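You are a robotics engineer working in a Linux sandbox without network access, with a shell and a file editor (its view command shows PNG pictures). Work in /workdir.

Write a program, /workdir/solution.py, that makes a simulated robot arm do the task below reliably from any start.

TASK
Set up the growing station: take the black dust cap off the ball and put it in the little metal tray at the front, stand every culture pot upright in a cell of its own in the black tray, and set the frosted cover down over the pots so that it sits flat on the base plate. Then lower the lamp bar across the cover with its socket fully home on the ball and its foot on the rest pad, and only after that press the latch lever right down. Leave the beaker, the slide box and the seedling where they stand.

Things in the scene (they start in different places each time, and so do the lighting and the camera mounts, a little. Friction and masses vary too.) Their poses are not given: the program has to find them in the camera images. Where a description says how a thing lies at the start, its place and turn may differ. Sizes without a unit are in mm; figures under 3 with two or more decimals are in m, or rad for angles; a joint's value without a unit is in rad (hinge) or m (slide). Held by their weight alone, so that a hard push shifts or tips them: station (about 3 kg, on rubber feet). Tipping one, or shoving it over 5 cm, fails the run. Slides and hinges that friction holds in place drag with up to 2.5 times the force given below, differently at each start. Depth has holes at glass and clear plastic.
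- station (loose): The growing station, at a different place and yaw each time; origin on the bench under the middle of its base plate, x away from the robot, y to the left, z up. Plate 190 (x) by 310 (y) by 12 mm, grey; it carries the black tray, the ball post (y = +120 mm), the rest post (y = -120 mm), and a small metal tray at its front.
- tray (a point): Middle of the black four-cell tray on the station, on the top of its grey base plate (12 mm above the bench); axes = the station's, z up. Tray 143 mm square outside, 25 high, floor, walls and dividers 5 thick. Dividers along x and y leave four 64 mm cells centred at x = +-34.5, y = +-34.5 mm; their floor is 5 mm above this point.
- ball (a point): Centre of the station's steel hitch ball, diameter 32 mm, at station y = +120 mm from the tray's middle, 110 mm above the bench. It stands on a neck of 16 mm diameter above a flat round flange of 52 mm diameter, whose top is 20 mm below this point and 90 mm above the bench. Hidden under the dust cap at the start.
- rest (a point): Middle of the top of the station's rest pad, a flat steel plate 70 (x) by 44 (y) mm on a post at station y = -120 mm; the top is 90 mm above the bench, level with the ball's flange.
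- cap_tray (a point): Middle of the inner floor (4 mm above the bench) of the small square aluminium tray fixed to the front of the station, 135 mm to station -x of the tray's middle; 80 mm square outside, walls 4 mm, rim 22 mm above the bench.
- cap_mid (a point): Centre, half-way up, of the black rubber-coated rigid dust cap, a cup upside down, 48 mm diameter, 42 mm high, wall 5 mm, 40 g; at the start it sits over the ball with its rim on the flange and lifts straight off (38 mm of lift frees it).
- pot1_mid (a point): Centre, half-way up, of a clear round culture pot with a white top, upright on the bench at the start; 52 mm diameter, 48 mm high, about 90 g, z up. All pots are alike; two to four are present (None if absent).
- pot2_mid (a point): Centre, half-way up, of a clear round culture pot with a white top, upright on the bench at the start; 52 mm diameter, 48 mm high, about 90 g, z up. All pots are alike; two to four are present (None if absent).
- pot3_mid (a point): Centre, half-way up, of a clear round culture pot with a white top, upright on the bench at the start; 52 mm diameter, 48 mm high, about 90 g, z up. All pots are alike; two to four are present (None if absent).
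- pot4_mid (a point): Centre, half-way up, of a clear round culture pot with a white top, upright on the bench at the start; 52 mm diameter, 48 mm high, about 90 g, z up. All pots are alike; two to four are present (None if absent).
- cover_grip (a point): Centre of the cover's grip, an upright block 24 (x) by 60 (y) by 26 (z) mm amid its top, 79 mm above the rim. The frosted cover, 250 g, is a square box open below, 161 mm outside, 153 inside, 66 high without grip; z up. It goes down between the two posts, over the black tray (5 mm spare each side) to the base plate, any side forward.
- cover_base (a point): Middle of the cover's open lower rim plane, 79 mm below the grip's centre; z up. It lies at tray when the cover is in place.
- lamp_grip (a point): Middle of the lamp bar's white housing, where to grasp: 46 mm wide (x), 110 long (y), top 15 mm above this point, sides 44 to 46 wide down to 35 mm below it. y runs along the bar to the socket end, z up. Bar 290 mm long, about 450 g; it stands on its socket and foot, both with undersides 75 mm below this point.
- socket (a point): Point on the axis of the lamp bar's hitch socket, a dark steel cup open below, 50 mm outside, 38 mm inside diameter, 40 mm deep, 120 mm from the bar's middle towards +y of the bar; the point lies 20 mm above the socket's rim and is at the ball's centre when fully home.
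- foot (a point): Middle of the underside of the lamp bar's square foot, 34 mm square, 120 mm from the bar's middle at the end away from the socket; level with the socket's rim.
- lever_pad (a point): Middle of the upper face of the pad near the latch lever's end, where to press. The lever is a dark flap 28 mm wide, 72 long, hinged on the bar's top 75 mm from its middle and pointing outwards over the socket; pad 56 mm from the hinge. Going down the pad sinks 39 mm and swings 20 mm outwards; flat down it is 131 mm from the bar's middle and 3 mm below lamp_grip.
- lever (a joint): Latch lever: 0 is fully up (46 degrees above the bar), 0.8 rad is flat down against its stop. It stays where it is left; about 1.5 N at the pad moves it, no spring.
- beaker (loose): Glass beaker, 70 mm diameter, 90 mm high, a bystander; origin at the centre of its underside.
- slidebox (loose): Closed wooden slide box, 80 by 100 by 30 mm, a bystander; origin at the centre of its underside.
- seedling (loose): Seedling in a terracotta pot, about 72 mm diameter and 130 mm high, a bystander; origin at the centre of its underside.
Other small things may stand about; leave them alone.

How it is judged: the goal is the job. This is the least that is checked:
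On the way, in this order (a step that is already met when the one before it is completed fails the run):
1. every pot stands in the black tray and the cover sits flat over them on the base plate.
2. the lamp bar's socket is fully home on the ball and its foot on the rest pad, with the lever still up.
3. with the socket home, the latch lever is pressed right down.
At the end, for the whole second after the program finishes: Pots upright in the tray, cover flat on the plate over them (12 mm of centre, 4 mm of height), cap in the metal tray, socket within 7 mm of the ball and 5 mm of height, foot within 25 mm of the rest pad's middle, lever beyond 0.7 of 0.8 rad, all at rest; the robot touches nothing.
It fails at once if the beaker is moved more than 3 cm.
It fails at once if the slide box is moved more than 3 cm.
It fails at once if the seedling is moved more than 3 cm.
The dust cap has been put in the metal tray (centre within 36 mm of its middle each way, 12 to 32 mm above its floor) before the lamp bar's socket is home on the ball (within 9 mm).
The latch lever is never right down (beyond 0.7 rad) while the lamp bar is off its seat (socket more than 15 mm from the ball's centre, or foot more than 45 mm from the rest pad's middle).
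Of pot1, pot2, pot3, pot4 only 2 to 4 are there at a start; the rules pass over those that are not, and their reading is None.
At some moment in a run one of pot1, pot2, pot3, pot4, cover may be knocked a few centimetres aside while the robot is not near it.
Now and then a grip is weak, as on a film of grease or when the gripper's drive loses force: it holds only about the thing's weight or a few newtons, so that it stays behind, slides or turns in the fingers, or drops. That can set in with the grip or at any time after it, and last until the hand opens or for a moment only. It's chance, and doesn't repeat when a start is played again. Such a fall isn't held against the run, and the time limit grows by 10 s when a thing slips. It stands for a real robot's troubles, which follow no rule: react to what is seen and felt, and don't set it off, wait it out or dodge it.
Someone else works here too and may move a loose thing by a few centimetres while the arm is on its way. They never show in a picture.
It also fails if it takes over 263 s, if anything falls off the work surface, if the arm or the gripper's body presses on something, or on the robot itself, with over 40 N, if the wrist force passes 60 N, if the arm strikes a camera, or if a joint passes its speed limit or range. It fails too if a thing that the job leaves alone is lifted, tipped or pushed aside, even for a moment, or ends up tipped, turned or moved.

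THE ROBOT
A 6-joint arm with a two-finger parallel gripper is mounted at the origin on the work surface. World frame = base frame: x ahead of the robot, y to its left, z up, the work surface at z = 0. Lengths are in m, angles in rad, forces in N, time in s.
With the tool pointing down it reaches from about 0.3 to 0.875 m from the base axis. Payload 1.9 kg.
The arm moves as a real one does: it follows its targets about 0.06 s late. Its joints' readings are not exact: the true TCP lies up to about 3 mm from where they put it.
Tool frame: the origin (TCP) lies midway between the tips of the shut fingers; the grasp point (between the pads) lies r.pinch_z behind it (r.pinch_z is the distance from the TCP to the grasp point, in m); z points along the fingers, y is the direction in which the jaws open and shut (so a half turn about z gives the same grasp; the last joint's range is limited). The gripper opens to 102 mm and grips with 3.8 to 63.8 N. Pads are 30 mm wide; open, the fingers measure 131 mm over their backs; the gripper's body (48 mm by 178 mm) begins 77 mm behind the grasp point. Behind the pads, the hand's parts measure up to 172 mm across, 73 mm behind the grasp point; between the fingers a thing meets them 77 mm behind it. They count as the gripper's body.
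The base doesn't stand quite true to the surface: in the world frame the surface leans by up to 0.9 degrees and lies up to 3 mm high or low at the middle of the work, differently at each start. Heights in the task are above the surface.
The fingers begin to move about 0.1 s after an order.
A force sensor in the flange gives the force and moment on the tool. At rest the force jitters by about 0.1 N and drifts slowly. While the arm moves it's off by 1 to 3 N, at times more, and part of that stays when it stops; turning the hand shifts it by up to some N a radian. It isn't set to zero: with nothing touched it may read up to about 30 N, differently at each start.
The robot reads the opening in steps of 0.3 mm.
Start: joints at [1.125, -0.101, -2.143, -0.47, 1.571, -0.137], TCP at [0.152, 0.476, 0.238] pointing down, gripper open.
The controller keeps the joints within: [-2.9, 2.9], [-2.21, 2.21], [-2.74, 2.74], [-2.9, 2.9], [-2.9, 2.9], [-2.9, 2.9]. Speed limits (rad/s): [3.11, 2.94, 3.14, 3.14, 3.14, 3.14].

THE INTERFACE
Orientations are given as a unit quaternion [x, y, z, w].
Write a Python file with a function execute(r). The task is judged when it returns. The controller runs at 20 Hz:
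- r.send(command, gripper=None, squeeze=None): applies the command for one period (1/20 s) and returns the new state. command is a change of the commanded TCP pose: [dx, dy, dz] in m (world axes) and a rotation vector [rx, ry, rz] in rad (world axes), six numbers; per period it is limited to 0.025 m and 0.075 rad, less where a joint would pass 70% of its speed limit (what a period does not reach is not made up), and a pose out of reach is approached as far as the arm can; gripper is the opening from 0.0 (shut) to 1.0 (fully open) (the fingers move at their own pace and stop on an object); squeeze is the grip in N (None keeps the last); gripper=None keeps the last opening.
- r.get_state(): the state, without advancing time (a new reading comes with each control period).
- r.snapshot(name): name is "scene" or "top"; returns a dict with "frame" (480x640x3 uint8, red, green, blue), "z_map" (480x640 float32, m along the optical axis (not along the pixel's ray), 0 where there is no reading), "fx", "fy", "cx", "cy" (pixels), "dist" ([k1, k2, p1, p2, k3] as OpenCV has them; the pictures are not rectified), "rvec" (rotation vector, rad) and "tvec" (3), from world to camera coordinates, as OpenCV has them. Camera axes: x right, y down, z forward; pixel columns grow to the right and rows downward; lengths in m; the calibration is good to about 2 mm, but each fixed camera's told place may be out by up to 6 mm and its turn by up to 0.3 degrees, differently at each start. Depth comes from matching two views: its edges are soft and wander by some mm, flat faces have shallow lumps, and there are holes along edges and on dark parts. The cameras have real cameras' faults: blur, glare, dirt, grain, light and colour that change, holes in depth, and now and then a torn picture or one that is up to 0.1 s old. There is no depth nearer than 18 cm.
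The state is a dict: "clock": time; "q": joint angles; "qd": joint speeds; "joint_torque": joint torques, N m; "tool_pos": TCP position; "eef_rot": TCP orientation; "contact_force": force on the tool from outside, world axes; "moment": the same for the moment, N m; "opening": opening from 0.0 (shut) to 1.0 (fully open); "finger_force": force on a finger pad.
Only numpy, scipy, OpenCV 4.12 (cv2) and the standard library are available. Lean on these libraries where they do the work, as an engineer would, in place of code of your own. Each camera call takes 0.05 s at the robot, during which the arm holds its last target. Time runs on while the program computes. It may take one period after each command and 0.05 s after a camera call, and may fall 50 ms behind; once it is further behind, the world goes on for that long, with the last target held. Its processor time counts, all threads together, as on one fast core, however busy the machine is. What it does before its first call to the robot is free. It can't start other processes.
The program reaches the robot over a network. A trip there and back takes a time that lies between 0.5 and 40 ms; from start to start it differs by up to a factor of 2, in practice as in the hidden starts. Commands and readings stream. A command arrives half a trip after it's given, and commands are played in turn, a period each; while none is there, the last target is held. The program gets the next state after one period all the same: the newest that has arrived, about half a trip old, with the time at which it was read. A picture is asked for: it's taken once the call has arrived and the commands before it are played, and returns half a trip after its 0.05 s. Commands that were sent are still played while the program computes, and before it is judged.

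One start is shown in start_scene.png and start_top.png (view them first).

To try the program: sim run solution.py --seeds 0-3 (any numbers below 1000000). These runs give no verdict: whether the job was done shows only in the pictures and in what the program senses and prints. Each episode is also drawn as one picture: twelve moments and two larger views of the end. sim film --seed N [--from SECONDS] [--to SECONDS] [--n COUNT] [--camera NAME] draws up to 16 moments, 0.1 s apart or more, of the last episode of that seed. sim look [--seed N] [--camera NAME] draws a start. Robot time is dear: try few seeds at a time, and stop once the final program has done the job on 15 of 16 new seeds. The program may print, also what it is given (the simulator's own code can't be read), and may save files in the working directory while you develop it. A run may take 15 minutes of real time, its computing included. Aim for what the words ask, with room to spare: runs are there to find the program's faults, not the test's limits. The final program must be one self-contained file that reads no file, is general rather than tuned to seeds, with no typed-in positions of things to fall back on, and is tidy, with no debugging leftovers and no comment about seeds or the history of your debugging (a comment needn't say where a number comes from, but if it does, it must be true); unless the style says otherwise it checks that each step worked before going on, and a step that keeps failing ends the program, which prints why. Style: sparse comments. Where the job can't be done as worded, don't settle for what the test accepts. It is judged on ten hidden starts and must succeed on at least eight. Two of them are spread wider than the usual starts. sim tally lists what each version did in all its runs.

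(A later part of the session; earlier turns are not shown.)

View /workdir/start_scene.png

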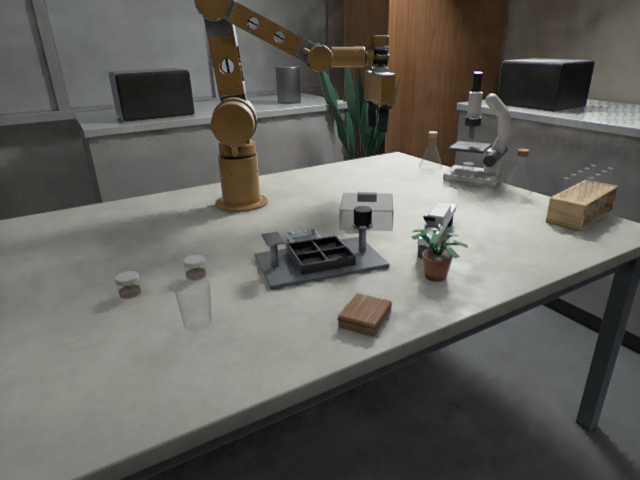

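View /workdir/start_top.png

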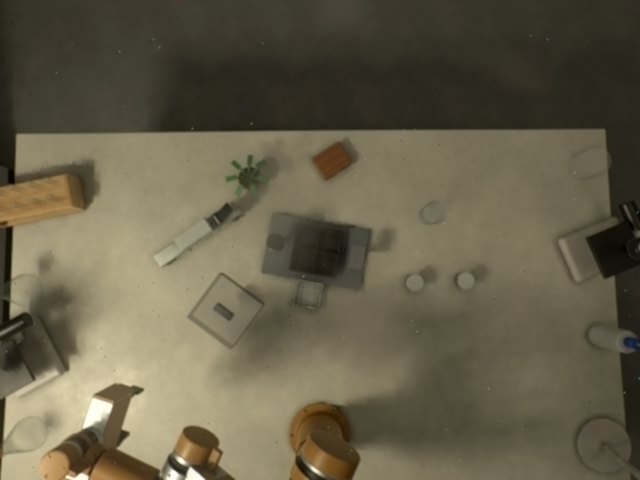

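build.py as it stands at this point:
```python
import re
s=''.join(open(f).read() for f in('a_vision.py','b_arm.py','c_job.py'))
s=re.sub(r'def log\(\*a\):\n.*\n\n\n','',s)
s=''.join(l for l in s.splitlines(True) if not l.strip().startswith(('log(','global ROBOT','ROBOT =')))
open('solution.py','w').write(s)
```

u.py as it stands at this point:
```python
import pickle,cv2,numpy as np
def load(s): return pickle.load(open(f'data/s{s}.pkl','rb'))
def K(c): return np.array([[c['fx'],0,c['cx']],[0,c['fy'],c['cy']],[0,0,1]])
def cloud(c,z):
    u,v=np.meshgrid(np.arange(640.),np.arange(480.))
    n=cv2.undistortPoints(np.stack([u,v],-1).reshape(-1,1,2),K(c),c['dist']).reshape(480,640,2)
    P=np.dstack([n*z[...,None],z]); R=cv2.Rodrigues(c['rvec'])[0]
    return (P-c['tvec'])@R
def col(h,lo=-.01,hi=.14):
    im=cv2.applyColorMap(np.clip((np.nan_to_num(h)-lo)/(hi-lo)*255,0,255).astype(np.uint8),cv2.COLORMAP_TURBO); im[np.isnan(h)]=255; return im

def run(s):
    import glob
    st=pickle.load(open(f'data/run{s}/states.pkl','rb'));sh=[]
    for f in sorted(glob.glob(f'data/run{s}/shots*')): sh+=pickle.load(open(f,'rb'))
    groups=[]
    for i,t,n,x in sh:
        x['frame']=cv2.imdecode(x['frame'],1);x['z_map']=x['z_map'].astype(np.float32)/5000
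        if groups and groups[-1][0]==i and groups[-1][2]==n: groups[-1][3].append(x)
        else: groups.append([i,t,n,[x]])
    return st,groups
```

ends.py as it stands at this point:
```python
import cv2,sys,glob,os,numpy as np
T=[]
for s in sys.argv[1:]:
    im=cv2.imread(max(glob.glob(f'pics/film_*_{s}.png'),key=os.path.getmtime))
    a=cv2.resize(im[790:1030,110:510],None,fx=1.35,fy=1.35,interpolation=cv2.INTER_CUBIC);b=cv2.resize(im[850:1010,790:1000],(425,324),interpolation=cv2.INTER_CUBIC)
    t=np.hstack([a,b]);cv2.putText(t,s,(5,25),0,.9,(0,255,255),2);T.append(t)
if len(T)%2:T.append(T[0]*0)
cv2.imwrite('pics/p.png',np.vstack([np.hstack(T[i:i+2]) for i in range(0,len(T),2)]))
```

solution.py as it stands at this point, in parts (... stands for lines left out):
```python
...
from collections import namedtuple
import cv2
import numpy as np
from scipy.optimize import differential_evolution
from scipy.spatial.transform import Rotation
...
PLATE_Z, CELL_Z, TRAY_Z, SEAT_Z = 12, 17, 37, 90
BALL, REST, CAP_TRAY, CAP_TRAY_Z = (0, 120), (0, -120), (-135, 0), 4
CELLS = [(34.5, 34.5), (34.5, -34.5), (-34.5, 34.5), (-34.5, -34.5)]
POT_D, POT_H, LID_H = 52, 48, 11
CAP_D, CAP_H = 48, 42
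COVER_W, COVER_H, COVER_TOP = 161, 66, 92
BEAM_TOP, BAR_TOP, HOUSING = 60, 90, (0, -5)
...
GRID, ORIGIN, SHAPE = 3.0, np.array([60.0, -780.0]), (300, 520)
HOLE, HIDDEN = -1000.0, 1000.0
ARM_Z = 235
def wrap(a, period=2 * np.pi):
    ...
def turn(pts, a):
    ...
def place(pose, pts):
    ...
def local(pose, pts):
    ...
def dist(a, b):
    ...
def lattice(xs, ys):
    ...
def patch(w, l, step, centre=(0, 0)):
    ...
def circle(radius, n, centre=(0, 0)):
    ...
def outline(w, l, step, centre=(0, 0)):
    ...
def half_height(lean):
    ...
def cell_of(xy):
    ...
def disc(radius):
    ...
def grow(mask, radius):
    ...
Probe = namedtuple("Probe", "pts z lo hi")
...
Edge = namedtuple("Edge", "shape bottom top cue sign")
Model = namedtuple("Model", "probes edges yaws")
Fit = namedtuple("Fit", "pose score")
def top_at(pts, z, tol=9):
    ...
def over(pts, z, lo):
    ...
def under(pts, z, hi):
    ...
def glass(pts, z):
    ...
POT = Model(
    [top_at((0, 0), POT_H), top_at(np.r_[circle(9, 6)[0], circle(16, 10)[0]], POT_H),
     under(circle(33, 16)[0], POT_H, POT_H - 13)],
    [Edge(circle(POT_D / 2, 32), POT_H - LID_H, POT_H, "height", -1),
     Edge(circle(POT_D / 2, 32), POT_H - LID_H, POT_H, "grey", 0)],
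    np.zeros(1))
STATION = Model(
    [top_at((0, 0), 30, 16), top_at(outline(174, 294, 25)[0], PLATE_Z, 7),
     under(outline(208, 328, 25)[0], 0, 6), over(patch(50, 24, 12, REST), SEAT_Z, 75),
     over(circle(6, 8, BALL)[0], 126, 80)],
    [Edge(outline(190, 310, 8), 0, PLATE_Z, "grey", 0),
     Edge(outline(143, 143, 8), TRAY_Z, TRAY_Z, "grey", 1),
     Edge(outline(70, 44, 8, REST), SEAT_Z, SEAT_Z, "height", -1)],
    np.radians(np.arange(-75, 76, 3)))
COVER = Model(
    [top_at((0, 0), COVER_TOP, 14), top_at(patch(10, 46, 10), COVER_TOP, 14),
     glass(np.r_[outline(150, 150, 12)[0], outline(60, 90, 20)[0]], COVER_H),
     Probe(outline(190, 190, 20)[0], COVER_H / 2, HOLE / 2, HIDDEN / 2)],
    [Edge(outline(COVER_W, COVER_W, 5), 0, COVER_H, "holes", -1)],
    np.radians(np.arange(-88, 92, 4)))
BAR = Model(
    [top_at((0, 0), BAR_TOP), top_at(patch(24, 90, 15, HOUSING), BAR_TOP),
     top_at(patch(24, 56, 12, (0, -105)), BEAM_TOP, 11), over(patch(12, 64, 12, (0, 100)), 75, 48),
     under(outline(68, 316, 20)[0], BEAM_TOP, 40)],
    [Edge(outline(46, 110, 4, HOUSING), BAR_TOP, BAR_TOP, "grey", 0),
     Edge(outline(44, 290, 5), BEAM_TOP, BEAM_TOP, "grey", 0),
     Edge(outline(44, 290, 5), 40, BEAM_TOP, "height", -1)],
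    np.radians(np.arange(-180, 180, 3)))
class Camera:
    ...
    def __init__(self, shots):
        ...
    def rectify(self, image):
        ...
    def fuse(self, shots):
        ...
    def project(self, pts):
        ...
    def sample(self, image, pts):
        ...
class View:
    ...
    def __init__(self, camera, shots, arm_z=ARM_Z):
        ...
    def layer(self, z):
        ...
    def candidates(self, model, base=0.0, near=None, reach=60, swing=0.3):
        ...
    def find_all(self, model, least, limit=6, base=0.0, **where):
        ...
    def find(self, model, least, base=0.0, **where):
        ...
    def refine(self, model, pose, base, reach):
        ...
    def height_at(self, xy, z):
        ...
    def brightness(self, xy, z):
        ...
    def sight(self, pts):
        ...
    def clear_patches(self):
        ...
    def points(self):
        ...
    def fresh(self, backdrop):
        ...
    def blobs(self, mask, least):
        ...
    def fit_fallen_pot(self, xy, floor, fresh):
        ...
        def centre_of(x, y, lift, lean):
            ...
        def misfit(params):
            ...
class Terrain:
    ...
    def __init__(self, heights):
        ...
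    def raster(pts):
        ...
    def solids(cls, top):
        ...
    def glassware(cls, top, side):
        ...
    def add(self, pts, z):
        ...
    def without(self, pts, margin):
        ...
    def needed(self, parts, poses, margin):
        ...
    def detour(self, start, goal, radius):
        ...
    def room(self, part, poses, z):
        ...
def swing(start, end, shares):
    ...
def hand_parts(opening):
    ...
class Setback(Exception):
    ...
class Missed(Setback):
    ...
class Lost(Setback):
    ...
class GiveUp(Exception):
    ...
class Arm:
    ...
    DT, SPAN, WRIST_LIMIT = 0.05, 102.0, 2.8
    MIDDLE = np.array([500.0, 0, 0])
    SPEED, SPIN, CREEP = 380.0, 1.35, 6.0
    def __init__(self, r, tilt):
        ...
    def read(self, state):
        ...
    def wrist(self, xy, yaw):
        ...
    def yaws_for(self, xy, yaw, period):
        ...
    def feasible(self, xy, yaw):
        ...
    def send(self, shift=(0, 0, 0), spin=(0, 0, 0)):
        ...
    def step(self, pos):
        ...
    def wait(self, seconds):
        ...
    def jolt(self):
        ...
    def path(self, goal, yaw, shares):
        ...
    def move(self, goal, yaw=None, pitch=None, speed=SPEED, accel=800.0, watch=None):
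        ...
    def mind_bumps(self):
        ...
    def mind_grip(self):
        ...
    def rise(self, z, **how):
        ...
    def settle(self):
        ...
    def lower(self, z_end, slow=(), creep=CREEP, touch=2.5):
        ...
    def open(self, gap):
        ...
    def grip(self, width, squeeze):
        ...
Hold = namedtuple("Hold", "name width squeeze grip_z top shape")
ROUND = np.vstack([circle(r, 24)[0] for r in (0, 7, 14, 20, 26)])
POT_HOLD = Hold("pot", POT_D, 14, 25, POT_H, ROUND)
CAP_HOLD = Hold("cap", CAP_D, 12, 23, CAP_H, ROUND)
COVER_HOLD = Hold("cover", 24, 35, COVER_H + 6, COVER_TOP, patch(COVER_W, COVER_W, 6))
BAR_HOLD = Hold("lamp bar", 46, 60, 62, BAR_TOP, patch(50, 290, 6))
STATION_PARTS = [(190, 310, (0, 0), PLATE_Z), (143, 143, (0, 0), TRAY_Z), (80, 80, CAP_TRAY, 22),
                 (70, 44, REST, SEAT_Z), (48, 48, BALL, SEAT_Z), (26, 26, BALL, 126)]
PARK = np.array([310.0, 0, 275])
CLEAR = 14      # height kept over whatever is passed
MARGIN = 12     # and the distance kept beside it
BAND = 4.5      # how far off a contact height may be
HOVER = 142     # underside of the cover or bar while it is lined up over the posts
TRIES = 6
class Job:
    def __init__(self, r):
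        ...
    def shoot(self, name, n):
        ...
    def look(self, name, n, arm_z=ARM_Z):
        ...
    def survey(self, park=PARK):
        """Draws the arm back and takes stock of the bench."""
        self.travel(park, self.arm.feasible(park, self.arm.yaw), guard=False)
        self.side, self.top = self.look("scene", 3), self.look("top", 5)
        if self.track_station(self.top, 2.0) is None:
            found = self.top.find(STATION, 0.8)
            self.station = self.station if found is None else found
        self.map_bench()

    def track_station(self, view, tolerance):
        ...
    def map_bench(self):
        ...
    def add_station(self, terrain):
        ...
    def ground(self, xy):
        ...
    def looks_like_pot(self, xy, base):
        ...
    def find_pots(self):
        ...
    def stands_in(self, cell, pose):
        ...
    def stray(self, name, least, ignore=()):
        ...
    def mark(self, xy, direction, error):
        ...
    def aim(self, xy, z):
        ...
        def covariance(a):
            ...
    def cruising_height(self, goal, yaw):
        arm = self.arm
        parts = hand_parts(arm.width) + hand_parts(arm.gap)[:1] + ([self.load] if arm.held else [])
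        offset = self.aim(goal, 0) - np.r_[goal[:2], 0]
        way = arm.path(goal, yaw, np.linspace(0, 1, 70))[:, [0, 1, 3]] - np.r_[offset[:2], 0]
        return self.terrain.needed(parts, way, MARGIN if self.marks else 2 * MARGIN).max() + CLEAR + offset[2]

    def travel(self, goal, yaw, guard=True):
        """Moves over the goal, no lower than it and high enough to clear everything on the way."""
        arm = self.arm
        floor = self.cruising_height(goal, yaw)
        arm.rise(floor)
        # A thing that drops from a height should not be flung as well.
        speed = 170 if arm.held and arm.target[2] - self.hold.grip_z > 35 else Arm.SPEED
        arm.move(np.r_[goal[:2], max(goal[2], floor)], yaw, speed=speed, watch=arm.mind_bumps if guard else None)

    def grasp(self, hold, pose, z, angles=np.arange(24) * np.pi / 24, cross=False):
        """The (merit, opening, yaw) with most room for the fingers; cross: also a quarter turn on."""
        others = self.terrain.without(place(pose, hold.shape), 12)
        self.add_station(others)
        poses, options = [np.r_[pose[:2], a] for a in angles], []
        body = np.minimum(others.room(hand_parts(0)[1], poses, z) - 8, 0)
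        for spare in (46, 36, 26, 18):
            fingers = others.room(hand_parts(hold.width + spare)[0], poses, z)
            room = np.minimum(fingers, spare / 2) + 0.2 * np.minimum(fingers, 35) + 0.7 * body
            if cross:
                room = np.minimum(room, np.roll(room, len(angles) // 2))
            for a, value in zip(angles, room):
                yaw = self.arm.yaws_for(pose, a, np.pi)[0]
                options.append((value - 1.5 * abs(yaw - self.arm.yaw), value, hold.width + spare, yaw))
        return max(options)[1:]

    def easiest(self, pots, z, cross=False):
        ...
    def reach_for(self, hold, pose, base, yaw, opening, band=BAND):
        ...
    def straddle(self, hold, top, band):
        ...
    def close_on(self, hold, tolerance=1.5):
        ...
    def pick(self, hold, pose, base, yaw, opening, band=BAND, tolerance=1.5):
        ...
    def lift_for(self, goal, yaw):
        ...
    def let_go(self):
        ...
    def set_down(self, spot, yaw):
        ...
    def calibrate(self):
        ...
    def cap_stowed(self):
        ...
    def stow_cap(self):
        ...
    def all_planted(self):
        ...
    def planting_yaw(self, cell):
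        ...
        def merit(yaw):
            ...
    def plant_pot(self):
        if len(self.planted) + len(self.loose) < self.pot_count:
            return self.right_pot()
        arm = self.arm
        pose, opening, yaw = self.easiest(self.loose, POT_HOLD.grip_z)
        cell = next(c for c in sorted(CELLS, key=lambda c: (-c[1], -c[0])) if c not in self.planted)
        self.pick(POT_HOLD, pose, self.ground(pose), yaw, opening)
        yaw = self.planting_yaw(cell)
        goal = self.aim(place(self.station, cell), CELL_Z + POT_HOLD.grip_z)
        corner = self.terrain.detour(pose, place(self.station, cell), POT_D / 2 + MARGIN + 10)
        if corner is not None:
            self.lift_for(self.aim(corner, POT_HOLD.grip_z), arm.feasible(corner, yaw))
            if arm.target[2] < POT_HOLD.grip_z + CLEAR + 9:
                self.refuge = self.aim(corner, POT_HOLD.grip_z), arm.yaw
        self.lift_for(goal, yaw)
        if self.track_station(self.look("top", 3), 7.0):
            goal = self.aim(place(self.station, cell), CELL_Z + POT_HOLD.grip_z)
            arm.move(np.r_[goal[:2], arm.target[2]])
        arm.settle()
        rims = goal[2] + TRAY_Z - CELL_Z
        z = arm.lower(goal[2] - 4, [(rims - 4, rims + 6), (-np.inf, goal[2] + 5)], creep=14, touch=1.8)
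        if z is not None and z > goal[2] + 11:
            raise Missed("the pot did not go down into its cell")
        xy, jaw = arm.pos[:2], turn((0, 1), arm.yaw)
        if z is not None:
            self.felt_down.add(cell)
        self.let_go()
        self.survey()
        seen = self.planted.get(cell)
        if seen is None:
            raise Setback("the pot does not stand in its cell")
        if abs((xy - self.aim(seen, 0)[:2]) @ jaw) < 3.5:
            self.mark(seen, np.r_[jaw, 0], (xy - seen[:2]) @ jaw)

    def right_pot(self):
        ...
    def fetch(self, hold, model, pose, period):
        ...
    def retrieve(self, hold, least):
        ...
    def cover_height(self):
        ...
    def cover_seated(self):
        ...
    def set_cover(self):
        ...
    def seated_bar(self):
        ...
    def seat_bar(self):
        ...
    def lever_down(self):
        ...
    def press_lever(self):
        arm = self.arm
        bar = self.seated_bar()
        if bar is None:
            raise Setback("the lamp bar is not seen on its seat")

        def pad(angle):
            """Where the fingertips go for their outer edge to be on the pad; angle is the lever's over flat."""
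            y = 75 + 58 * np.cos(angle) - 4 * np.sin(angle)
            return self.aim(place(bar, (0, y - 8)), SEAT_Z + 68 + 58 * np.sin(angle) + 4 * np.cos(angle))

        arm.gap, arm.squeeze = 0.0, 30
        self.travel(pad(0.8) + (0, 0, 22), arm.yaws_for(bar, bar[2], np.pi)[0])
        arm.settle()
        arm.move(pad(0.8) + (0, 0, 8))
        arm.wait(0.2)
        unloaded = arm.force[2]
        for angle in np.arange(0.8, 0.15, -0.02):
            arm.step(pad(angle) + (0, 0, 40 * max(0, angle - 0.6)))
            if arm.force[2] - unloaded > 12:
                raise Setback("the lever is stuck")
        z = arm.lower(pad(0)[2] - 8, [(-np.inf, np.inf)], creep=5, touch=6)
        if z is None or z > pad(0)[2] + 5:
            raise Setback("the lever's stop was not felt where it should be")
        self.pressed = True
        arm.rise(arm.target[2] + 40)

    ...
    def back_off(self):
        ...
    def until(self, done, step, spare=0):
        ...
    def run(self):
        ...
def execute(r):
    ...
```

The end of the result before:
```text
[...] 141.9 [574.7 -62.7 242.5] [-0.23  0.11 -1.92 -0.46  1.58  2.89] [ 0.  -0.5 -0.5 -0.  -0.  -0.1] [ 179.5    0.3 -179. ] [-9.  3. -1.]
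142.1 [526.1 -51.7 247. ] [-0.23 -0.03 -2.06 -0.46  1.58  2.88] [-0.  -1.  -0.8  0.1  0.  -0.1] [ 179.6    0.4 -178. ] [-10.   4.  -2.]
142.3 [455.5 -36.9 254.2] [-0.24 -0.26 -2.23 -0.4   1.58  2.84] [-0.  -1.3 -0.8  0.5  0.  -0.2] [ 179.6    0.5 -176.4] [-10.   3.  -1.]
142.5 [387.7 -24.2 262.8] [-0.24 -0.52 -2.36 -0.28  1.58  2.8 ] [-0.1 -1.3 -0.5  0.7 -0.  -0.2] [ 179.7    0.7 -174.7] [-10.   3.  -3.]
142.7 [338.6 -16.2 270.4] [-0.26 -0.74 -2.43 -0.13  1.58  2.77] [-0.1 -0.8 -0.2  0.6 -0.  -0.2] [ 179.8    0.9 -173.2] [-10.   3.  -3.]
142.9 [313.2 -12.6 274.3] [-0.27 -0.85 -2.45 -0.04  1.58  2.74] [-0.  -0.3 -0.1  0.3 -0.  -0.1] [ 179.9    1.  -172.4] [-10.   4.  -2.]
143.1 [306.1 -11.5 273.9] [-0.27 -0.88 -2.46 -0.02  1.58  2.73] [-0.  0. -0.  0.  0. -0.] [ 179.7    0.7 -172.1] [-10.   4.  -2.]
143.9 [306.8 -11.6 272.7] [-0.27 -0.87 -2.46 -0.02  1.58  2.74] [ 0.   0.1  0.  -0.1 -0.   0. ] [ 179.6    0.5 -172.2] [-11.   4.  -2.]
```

```bash
cd /workdir; python3 - <<'E'
s=open('c_job.py').read()
s=s.replace("arm.yaws_for(bar, bar[2], np.pi)[0])","arm.yaws_for(pad(0.4), bar[2], np.pi)[0])")
s=s.replace("self.arm.feasible(park, self.arm.yaw)","self.arm.yaw").replace("arm.feasible(corner, yaw))","yaw)")
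s=s.replace('''        arm = self.arm
        floor = self.cruising_height(goal, yaw)''','''        arm = self.arm
        yaw = arm.feasible(goal, yaw)
        floor = self.cruising_height(goal, yaw)''')
open('c_job.py','w').write(s)
E
python3 build.py; cat a_vision.py b_arm.py c_job.py > lib.py
cat > t10.py <<'E'
import lib
from lib import *
from u import run
lib.log=lambda *a:None
class Stop(Exception):pass
for s,t0,t in((16,21,39.5),(16,21,58),(13,48.5,61.5),(23,35.3,50.5)):
    st,g=run(s)
    class R:
        i=0
        def snapshot(z,n): z.i+=1;return g[0 if n=='top' else 1][3][z.i%6]
        def get_state(z): return st[0]
    j=Job(R())
    for tt in(t0,t):
        j.backdrop=j.terrain
        if tt==t and s==16: j.backdrop=j.terrain.without(min(j.loose,key=lambda p:np.hypot(*p[:2]))[:2]+ROUND,14)
        j.top,j.side=(View(j.cameras[n],min((x for x in g if x[2]==n),key=lambda x:abs(x[1]-tt))[3]) for n in('top','scene'));j.map_bench()
    def pick(h,pose,*a,**k): raise Stop(pose.round())
    j.pick=pick
    try:j.right_pot()
    except Exception as e:print(s,t,len(j.planted),len(j.loose),j.pot_count,repr(e))
E
python3 t10.py; sim run solution.py --seeds 110
```

```text
16 39.5 0 3 4 Stop(array([ 401., -259.,    0.]))
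16 58 0 3 4 Stop(array([ 214., -303.,    0.]))
13 61.5 0 3 4 Stop(array([706.,  41.,   0.]))
23 50.5 1 1 2 Lost('a pot is not to be seen')
seed 110: ran (142.63 s, 1.23 s of it while the program computed)
  peaks (forces smoothed over 0.04 s; joint_speed as a share of its limit): {'wrist_N': 20.35, 'joint_speed': 0.49}; upsets: ['pot3 knocked at 48.7 s']
  printed:
    Done: 3 pots planted, cover and lamp bar seated, lever down.
seed 110 drawn, picture: /workdir/pics/film_61_110.png
1 run
```

```bash
cd /workdir; md5sum solution.py; grep -n -e 'log(' -e ROBOT -e 'open(f' solution.py; sim run solution.py --seeds 200-203 | grep -v drawn; sim run solution.py --seeds 204-207 | grep -v drawn; python3 ends.py $(seq 200 207)
```

View /workdir/pics/p.png

```text
0c5fec8c08b4af7964975048a598feee  solution.py
424:    a, b = (np.log(p[..., 0] + 1j * p[..., 1]) for p in (np.asarray(start), np.asarray(end)))
seed 200: ran (158.52 s, 1.3 s of it while the program computed)
  peaks (forces smoothed over 0.04 s; joint_speed as a share of its limit): {'wrist_N': 23.68, 'joint_speed': 0.56}
  printed:
    121 s, seat_bar: the grip is weak
    Done: 3 pots planted, cover and lamp bar seated, lever down.
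seed 201: ran (152.37 s, 1.39 s of it while the program computed)
  peaks (forces smoothed over 0.04 s; joint_speed as a share of its limit): {'wrist_N': 24.71, 'joint_speed': 0.58}; upsets: ['pot3 knocked at 21.8 s']
  printed:
    Done: 4 pots planted, cover and lamp bar seated, lever down.
seed 202: ran (155.0 s, 1.39 s of it while the program computed)
  peaks (forces smoothed over 0.04 s; joint_speed as a share of its limit): {'wrist_N': 24.21, 'joint_speed': 0.58}; upsets: ['pot1 knocked at 31.5 s']
  printed:
    Done: 4 pots planted, cover and lamp bar seated, lever down.
seed 203: ran (121.93 s, 1.07 s of it while the program computed)
  peaks (forces smoothed over 0.04 s; joint_speed as a share of its limit): {'wrist_N': 14.44, 'joint_speed': 0.5}; upsets: ['pot1 was moved 23 mm at 3.4 s', 'cover knocked at 13.7 s']
  printed:
    Done: 2 pots planted, cover and lamp bar seated, lever down.
4 run
seed 204: ran (147.22 s, 1.26 s of it while the program computed)
  peaks (forces smoothed over 0.04 s; joint_speed as a share of its limit): {'wrist_N': 19.91, 'joint_speed': 0.45}; upsets: ['pot1 knocked at 22.3 s']
  printed:
    Done: 3 pots planted, cover and lamp bar seated, lever down.
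seed 205: ran (161.21 s, 1.5 s of it while the program computed)
  peaks (forces smoothed over 0.04 s; joint_speed as a share of its limit): {'wrist_N': 24.29, 'joint_speed': 0.6}; upsets: ['pot1 was moved 21 mm at 3.5 s', 'pot1 knocked at 21.1 s']
  printed:
    29 s, stow_cap: the grip is weak
    Done: 4 pots planted, cover and lamp bar seated, lever down.
seed 206: ran (152.57 s, 1.39 s of it while the program computed)
  peaks (forces smoothed over 0.04 s; joint_speed as a share of its limit): {'wrist_N': 18.08, 'joint_speed': 0.6}; upsets: ['pot1 was moved 22 mm at 4.3 s', 'pot3 knocked at 56.1 s']
  printed:
    Done: 4 pots planted, cover and lamp bar seated, lever down.
seed 207: ran (156.07 s, 1.32 s of it while the program computed)
  peaks (forces smoothed over 0.04 s; joint_speed as a share of its limit): {'wrist_N': 22.74, 'joint_speed': 0.53}; upsets: ['pot2 was moved 16 mm at 3.2 s', 'pot4 knocked at 43.1 s']
  printed:
    13 s, calibrate: the fingers closed to 48 mm on the pot
    Done: 3 pots planted, cover and lamp bar seated, lever down.
4 run
```

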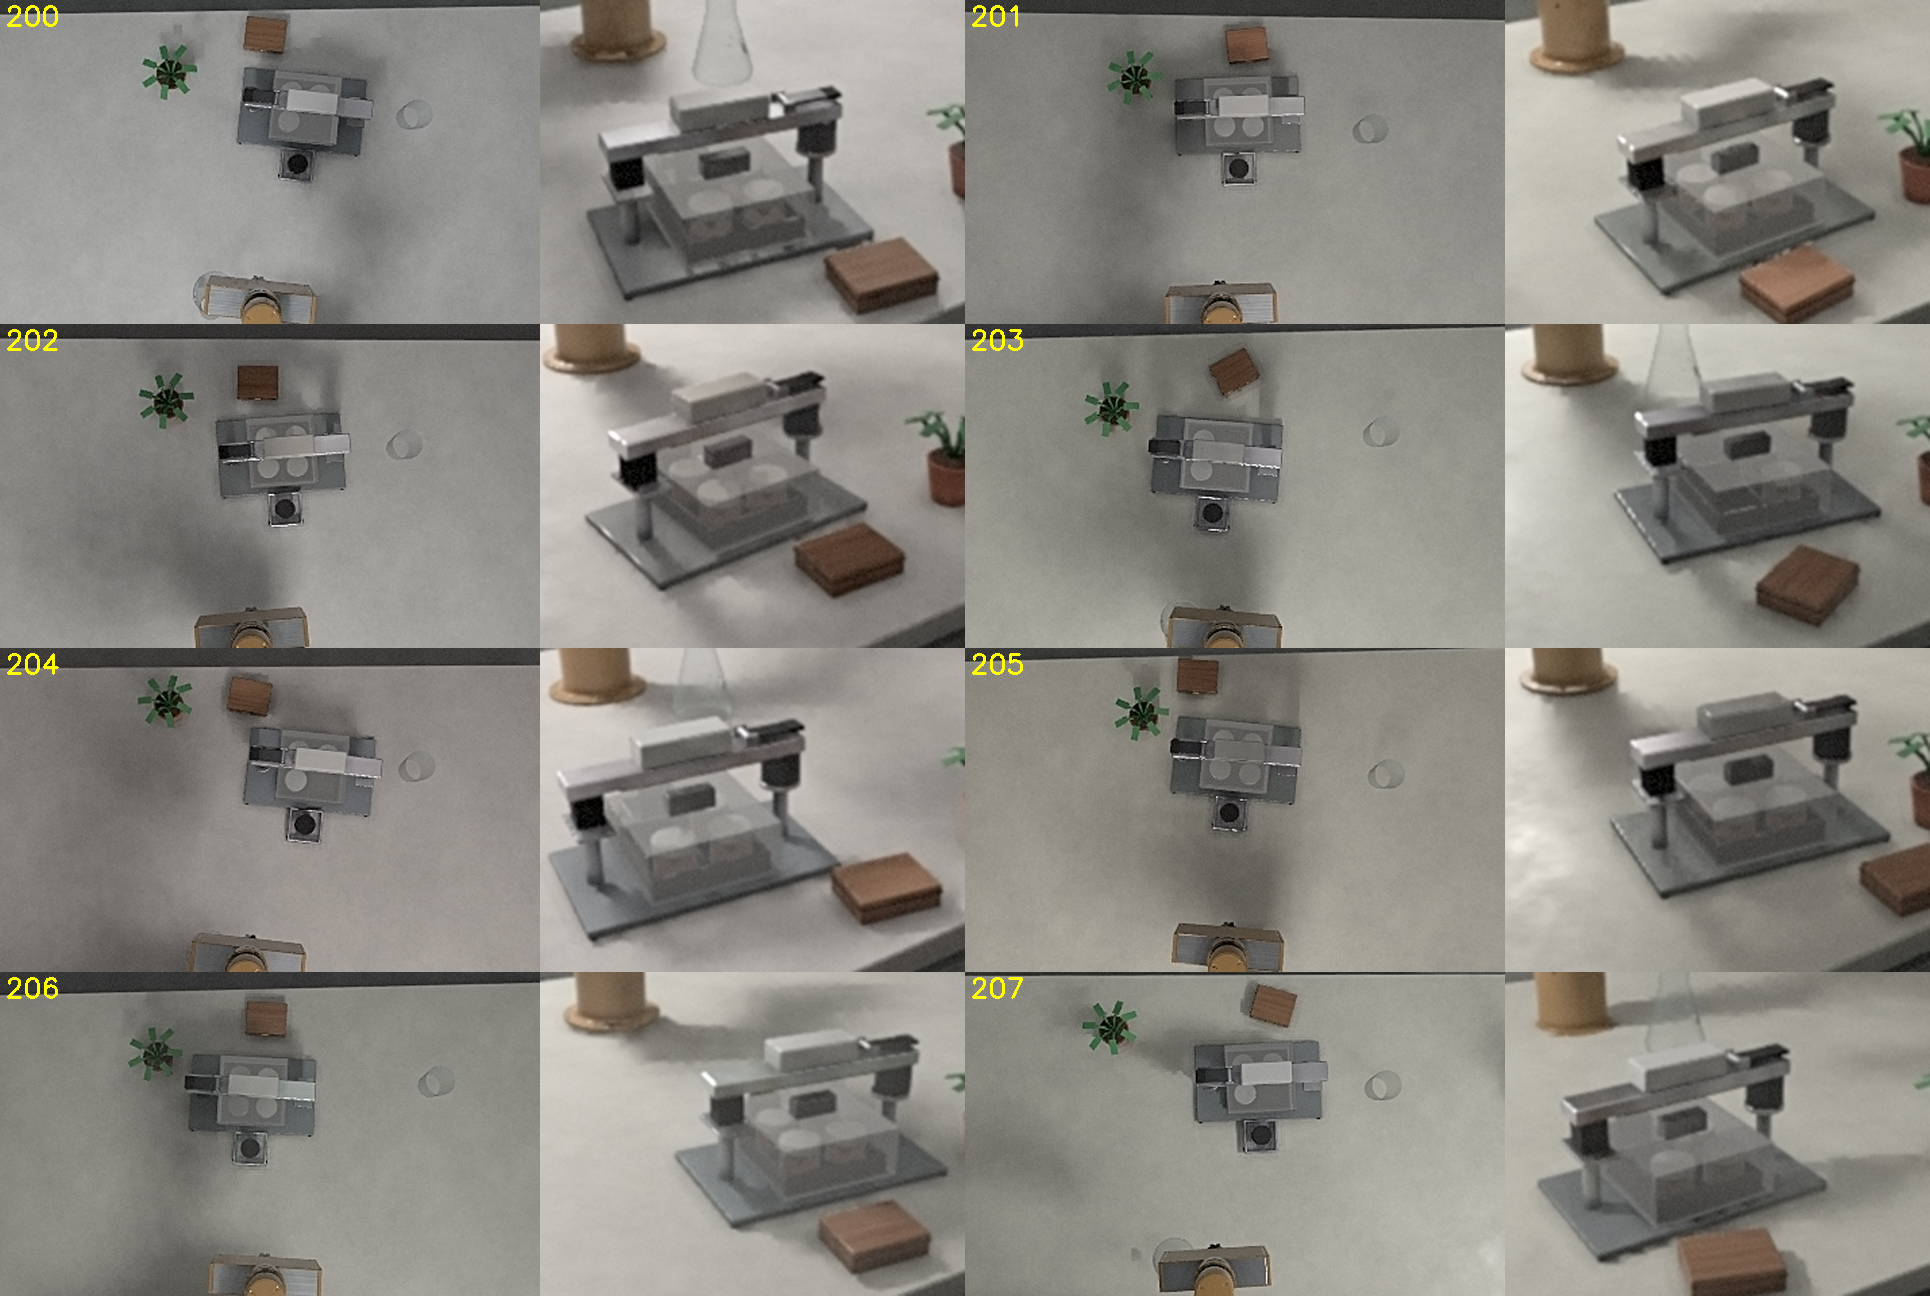

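```bash
cd /workdir; sim run solution.py --seeds 208-211 | grep -v drawn; sim run solution.py --seeds 212-215 | grep -v drawn; python3 ends.py $(seq 208 215); md5sum solution.py; sim tally solution.py | tail -15
```

View /workdir/pics/p.png

```text
seed 208: ran (116.05 s, 1.0 s of it while the program computed)
  peaks (forces smoothed over 0.04 s; joint_speed as a share of its limit): {'wrist_N': 19.17, 'joint_speed': 0.56}; upsets: ['pot1 knocked at 29.3 s']
  printed:
    Done: 2 pots planted, cover and lamp bar seated, lever down.
seed 209: ran (162.3 s, 1.45 s of it while the program computed)
  peaks (forces smoothed over 0.04 s; joint_speed as a share of its limit): {'wrist_N': 15.93, 'joint_speed': 0.5}
  printed:
    Done: 4 pots planted, cover and lamp bar seated, lever down.
seed 210: ran (162.15 s, 1.39 s of it while the program computed)
  peaks (forces smoothed over 0.04 s; joint_speed as a share of its limit): {'wrist_N': 17.02, 'joint_speed': 0.51}; upsets: ['pot1 was moved 23 mm at 5.0 s', 'pot2 knocked at 39.6 s']
  printed:
    Done: 4 pots planted, cover and lamp bar seated, lever down.
seed 211: ran (143.6 s, 1.14 s of it while the program computed)
  peaks (forces smoothed over 0.04 s; joint_speed as a share of its limit): {'wrist_N': 18.58, 'joint_speed': 0.58}; upsets: ['pot1 was moved 22 mm at 5.5 s', 'cover knocked at 26.3 s']
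  printed:
    Done: 3 pots planted, cover and lamp bar seated, lever down.
4 run
seed 212: ran (148.26 s, 1.22 s of it while the program computed)
  peaks (forces smoothed over 0.04 s; joint_speed as a share of its limit): {'wrist_N': 14.94, 'joint_speed': 0.51}
  printed:
    Done: 3 pots planted, cover and lamp bar seated, lever down.
seed 213: ran (164.47 s, 1.32 s of it while the program computed)
  peaks (forces smoothed over 0.04 s; joint_speed as a share of its limit): {'wrist_N': 14.01, 'joint_speed': 0.46}
  printed:
    Done: 4 pots planted, cover and lamp bar seated, lever down.
seed 214: ran (141.48 s, 1.29 s of it while the program computed)
  peaks (forces smoothed over 0.04 s; joint_speed as a share of its limit): {'wrist_N': 19.56, 'joint_speed': 0.6}; upsets: ['pot1 was moved 24 mm at 3.6 s', 'cover knocked at 20.5 s']
  printed:
    89 s, set_cover: the grip is weak
    Done: 3 pots planted, cover and lamp bar seated, lever down.
seed 215: ran (120.94 s, 1.05 s of it while the program computed)
  peaks (forces smoothed over 0.04 s; joint_speed as a share of its limit): {'wrist_N': 19.53, 'joint_speed': 0.6}; upsets: ['pot3 was moved 25 mm at 4.1 s', 'pot3 knocked at 52.5 s']
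  printed:
    Done: 2 pots planted, cover and lamp bar seated, lever down.
4 run
0c5fec8c08b4af7964975048a598feee  solution.py
versions 1-2: 16 runs
version 3, probe.py: 1 runs, on seeds 1; peak wrist force 41 N, highest fall 0 mm, largest shift of a thing to be left alone 0 mm
version 4, dev.py: 1 runs, on seeds 0; peak wrist force 19 N, highest fall 0 mm, largest shift of a thing to be left alone 0 mm
version 5, dev.py: 3 runs, on seeds 1-3; peak wrist force 21 N, highest fall 0 mm, largest shift of a thing to be left alone 0 mm
version 6, dev.py: 3 runs, on seeds 4-6; peak wrist force 23 N, highest fall 1 mm, largest shift of a thing to be left alone 0 mm
version 7, dev.py: 6 runs, on seeds 7-12; peak wrist force 27 N, highest fall 0 mm, largest shift of a thing to be left alone 0 mm
version 8, dev.py: 3 runs, on seeds 13-15; peak wrist force 25 N, highest fall 753 mm, largest shift of a thing to be left alone 0 mm
version 9, dev.py: 2 runs, on seeds 16-17; peak wrist force 22 N, highest fall 644 mm, largest shift of a thing to be left alone 0 mm
version 10, dev.py: 2 runs, on seeds 18-19; peak wrist force 25 N, highest fall 101 mm, largest shift of a thing to be left alone 0 mm
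version 11, dev.py: 6 runs, on seeds 20-25; peak wrist force 20 N, highest fall 0 mm, largest shift of a thing to be left alone 4 mm
version 12, solution.py: 16 runs, on seeds 100-115; peak wrist force 26 N, highest fall 0 mm, largest shift of a thing to be left alone 0 mm
version 13, dev.py: 1 runs, on seeds 110; peak wrist force 20 N, highest fall 0 mm, largest shift of a thing to be left alone 0 mm
version 14, solution.py as it stands: 17 runs, on seeds 110,200-215; peak wrist force 25 N, highest fall 0 mm, largest shift of a thing to be left alone 0 mm
```

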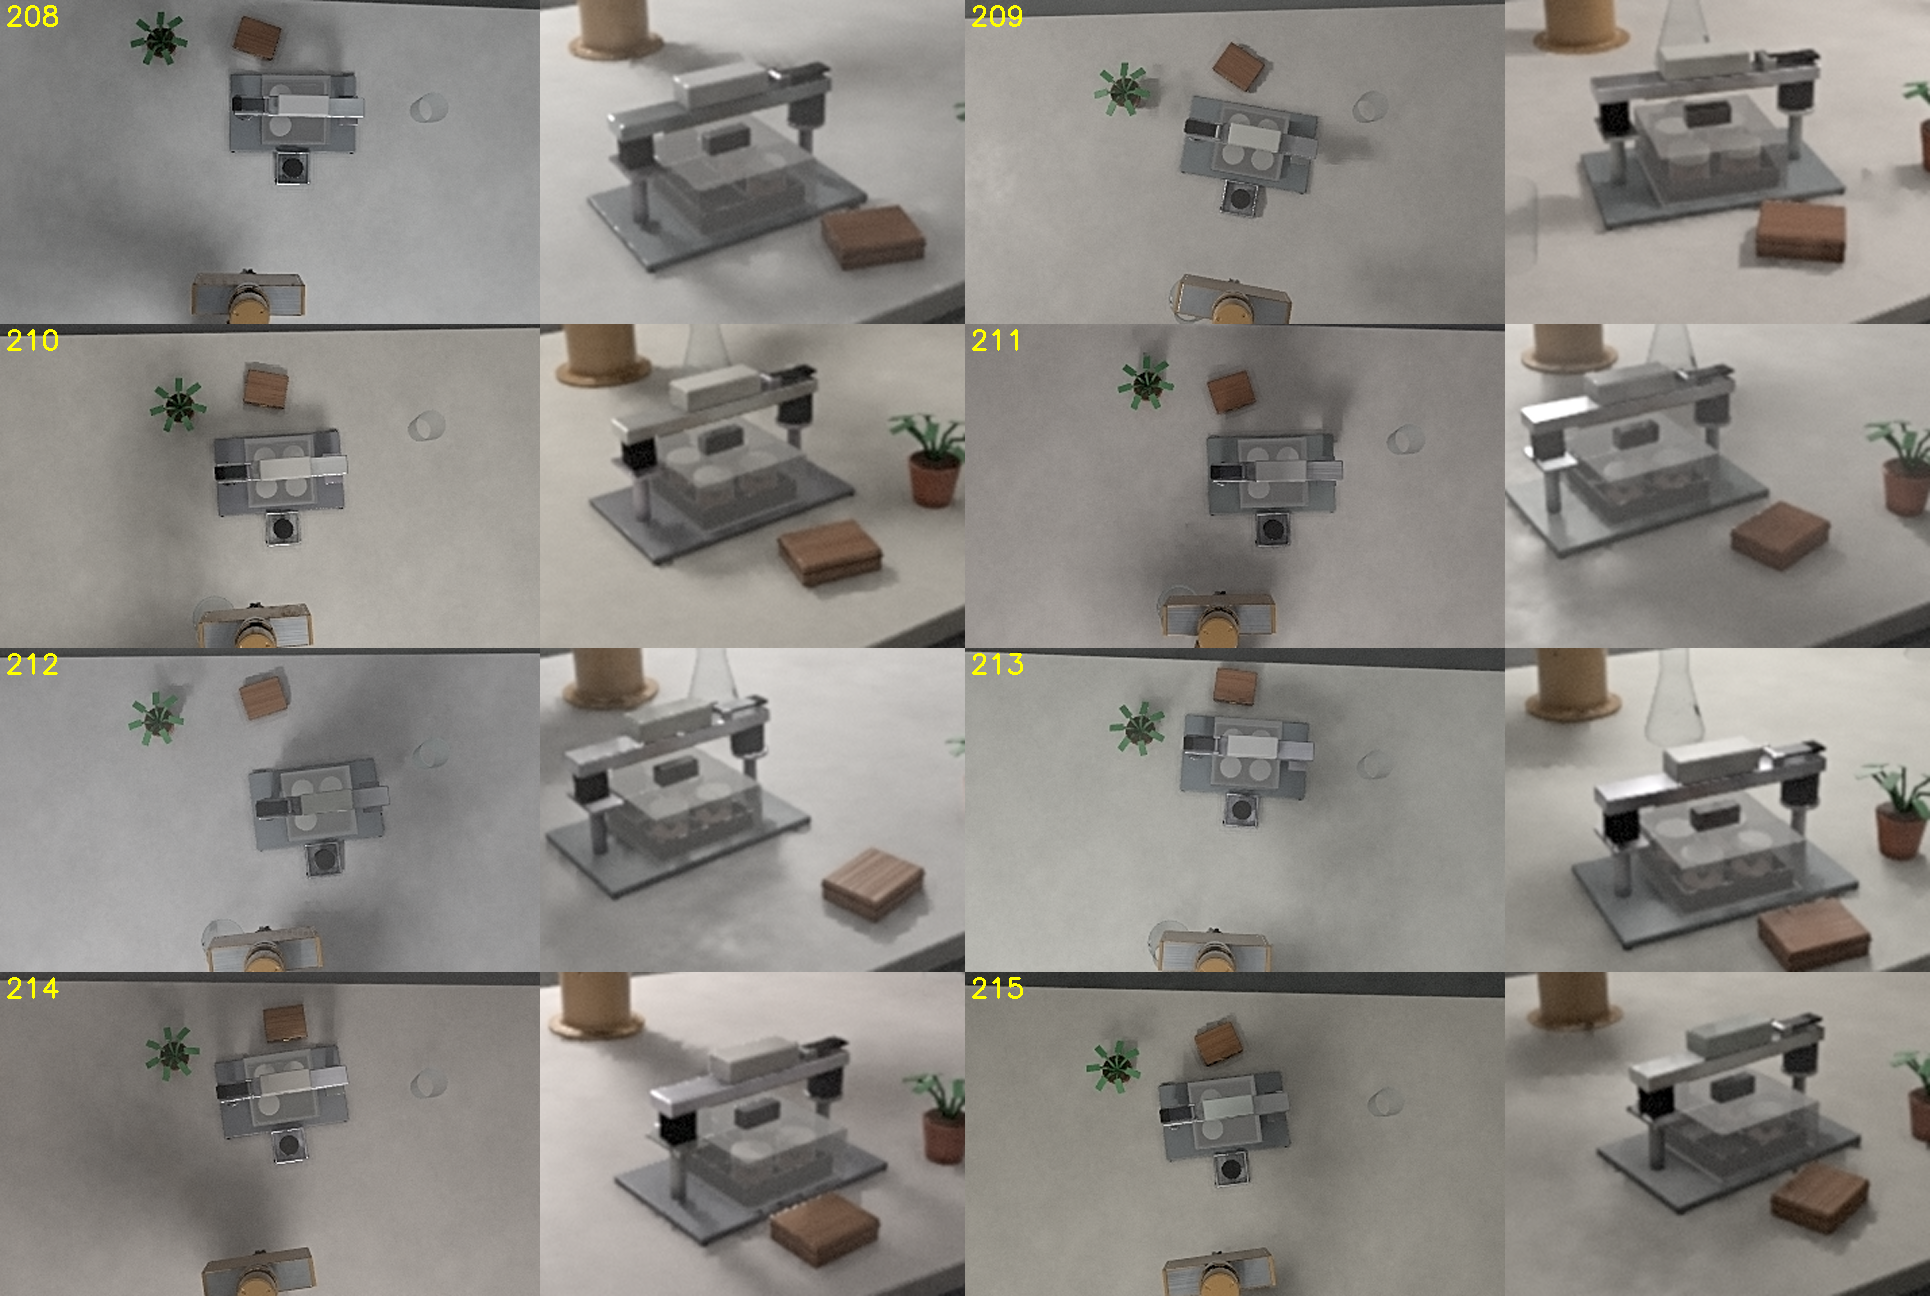

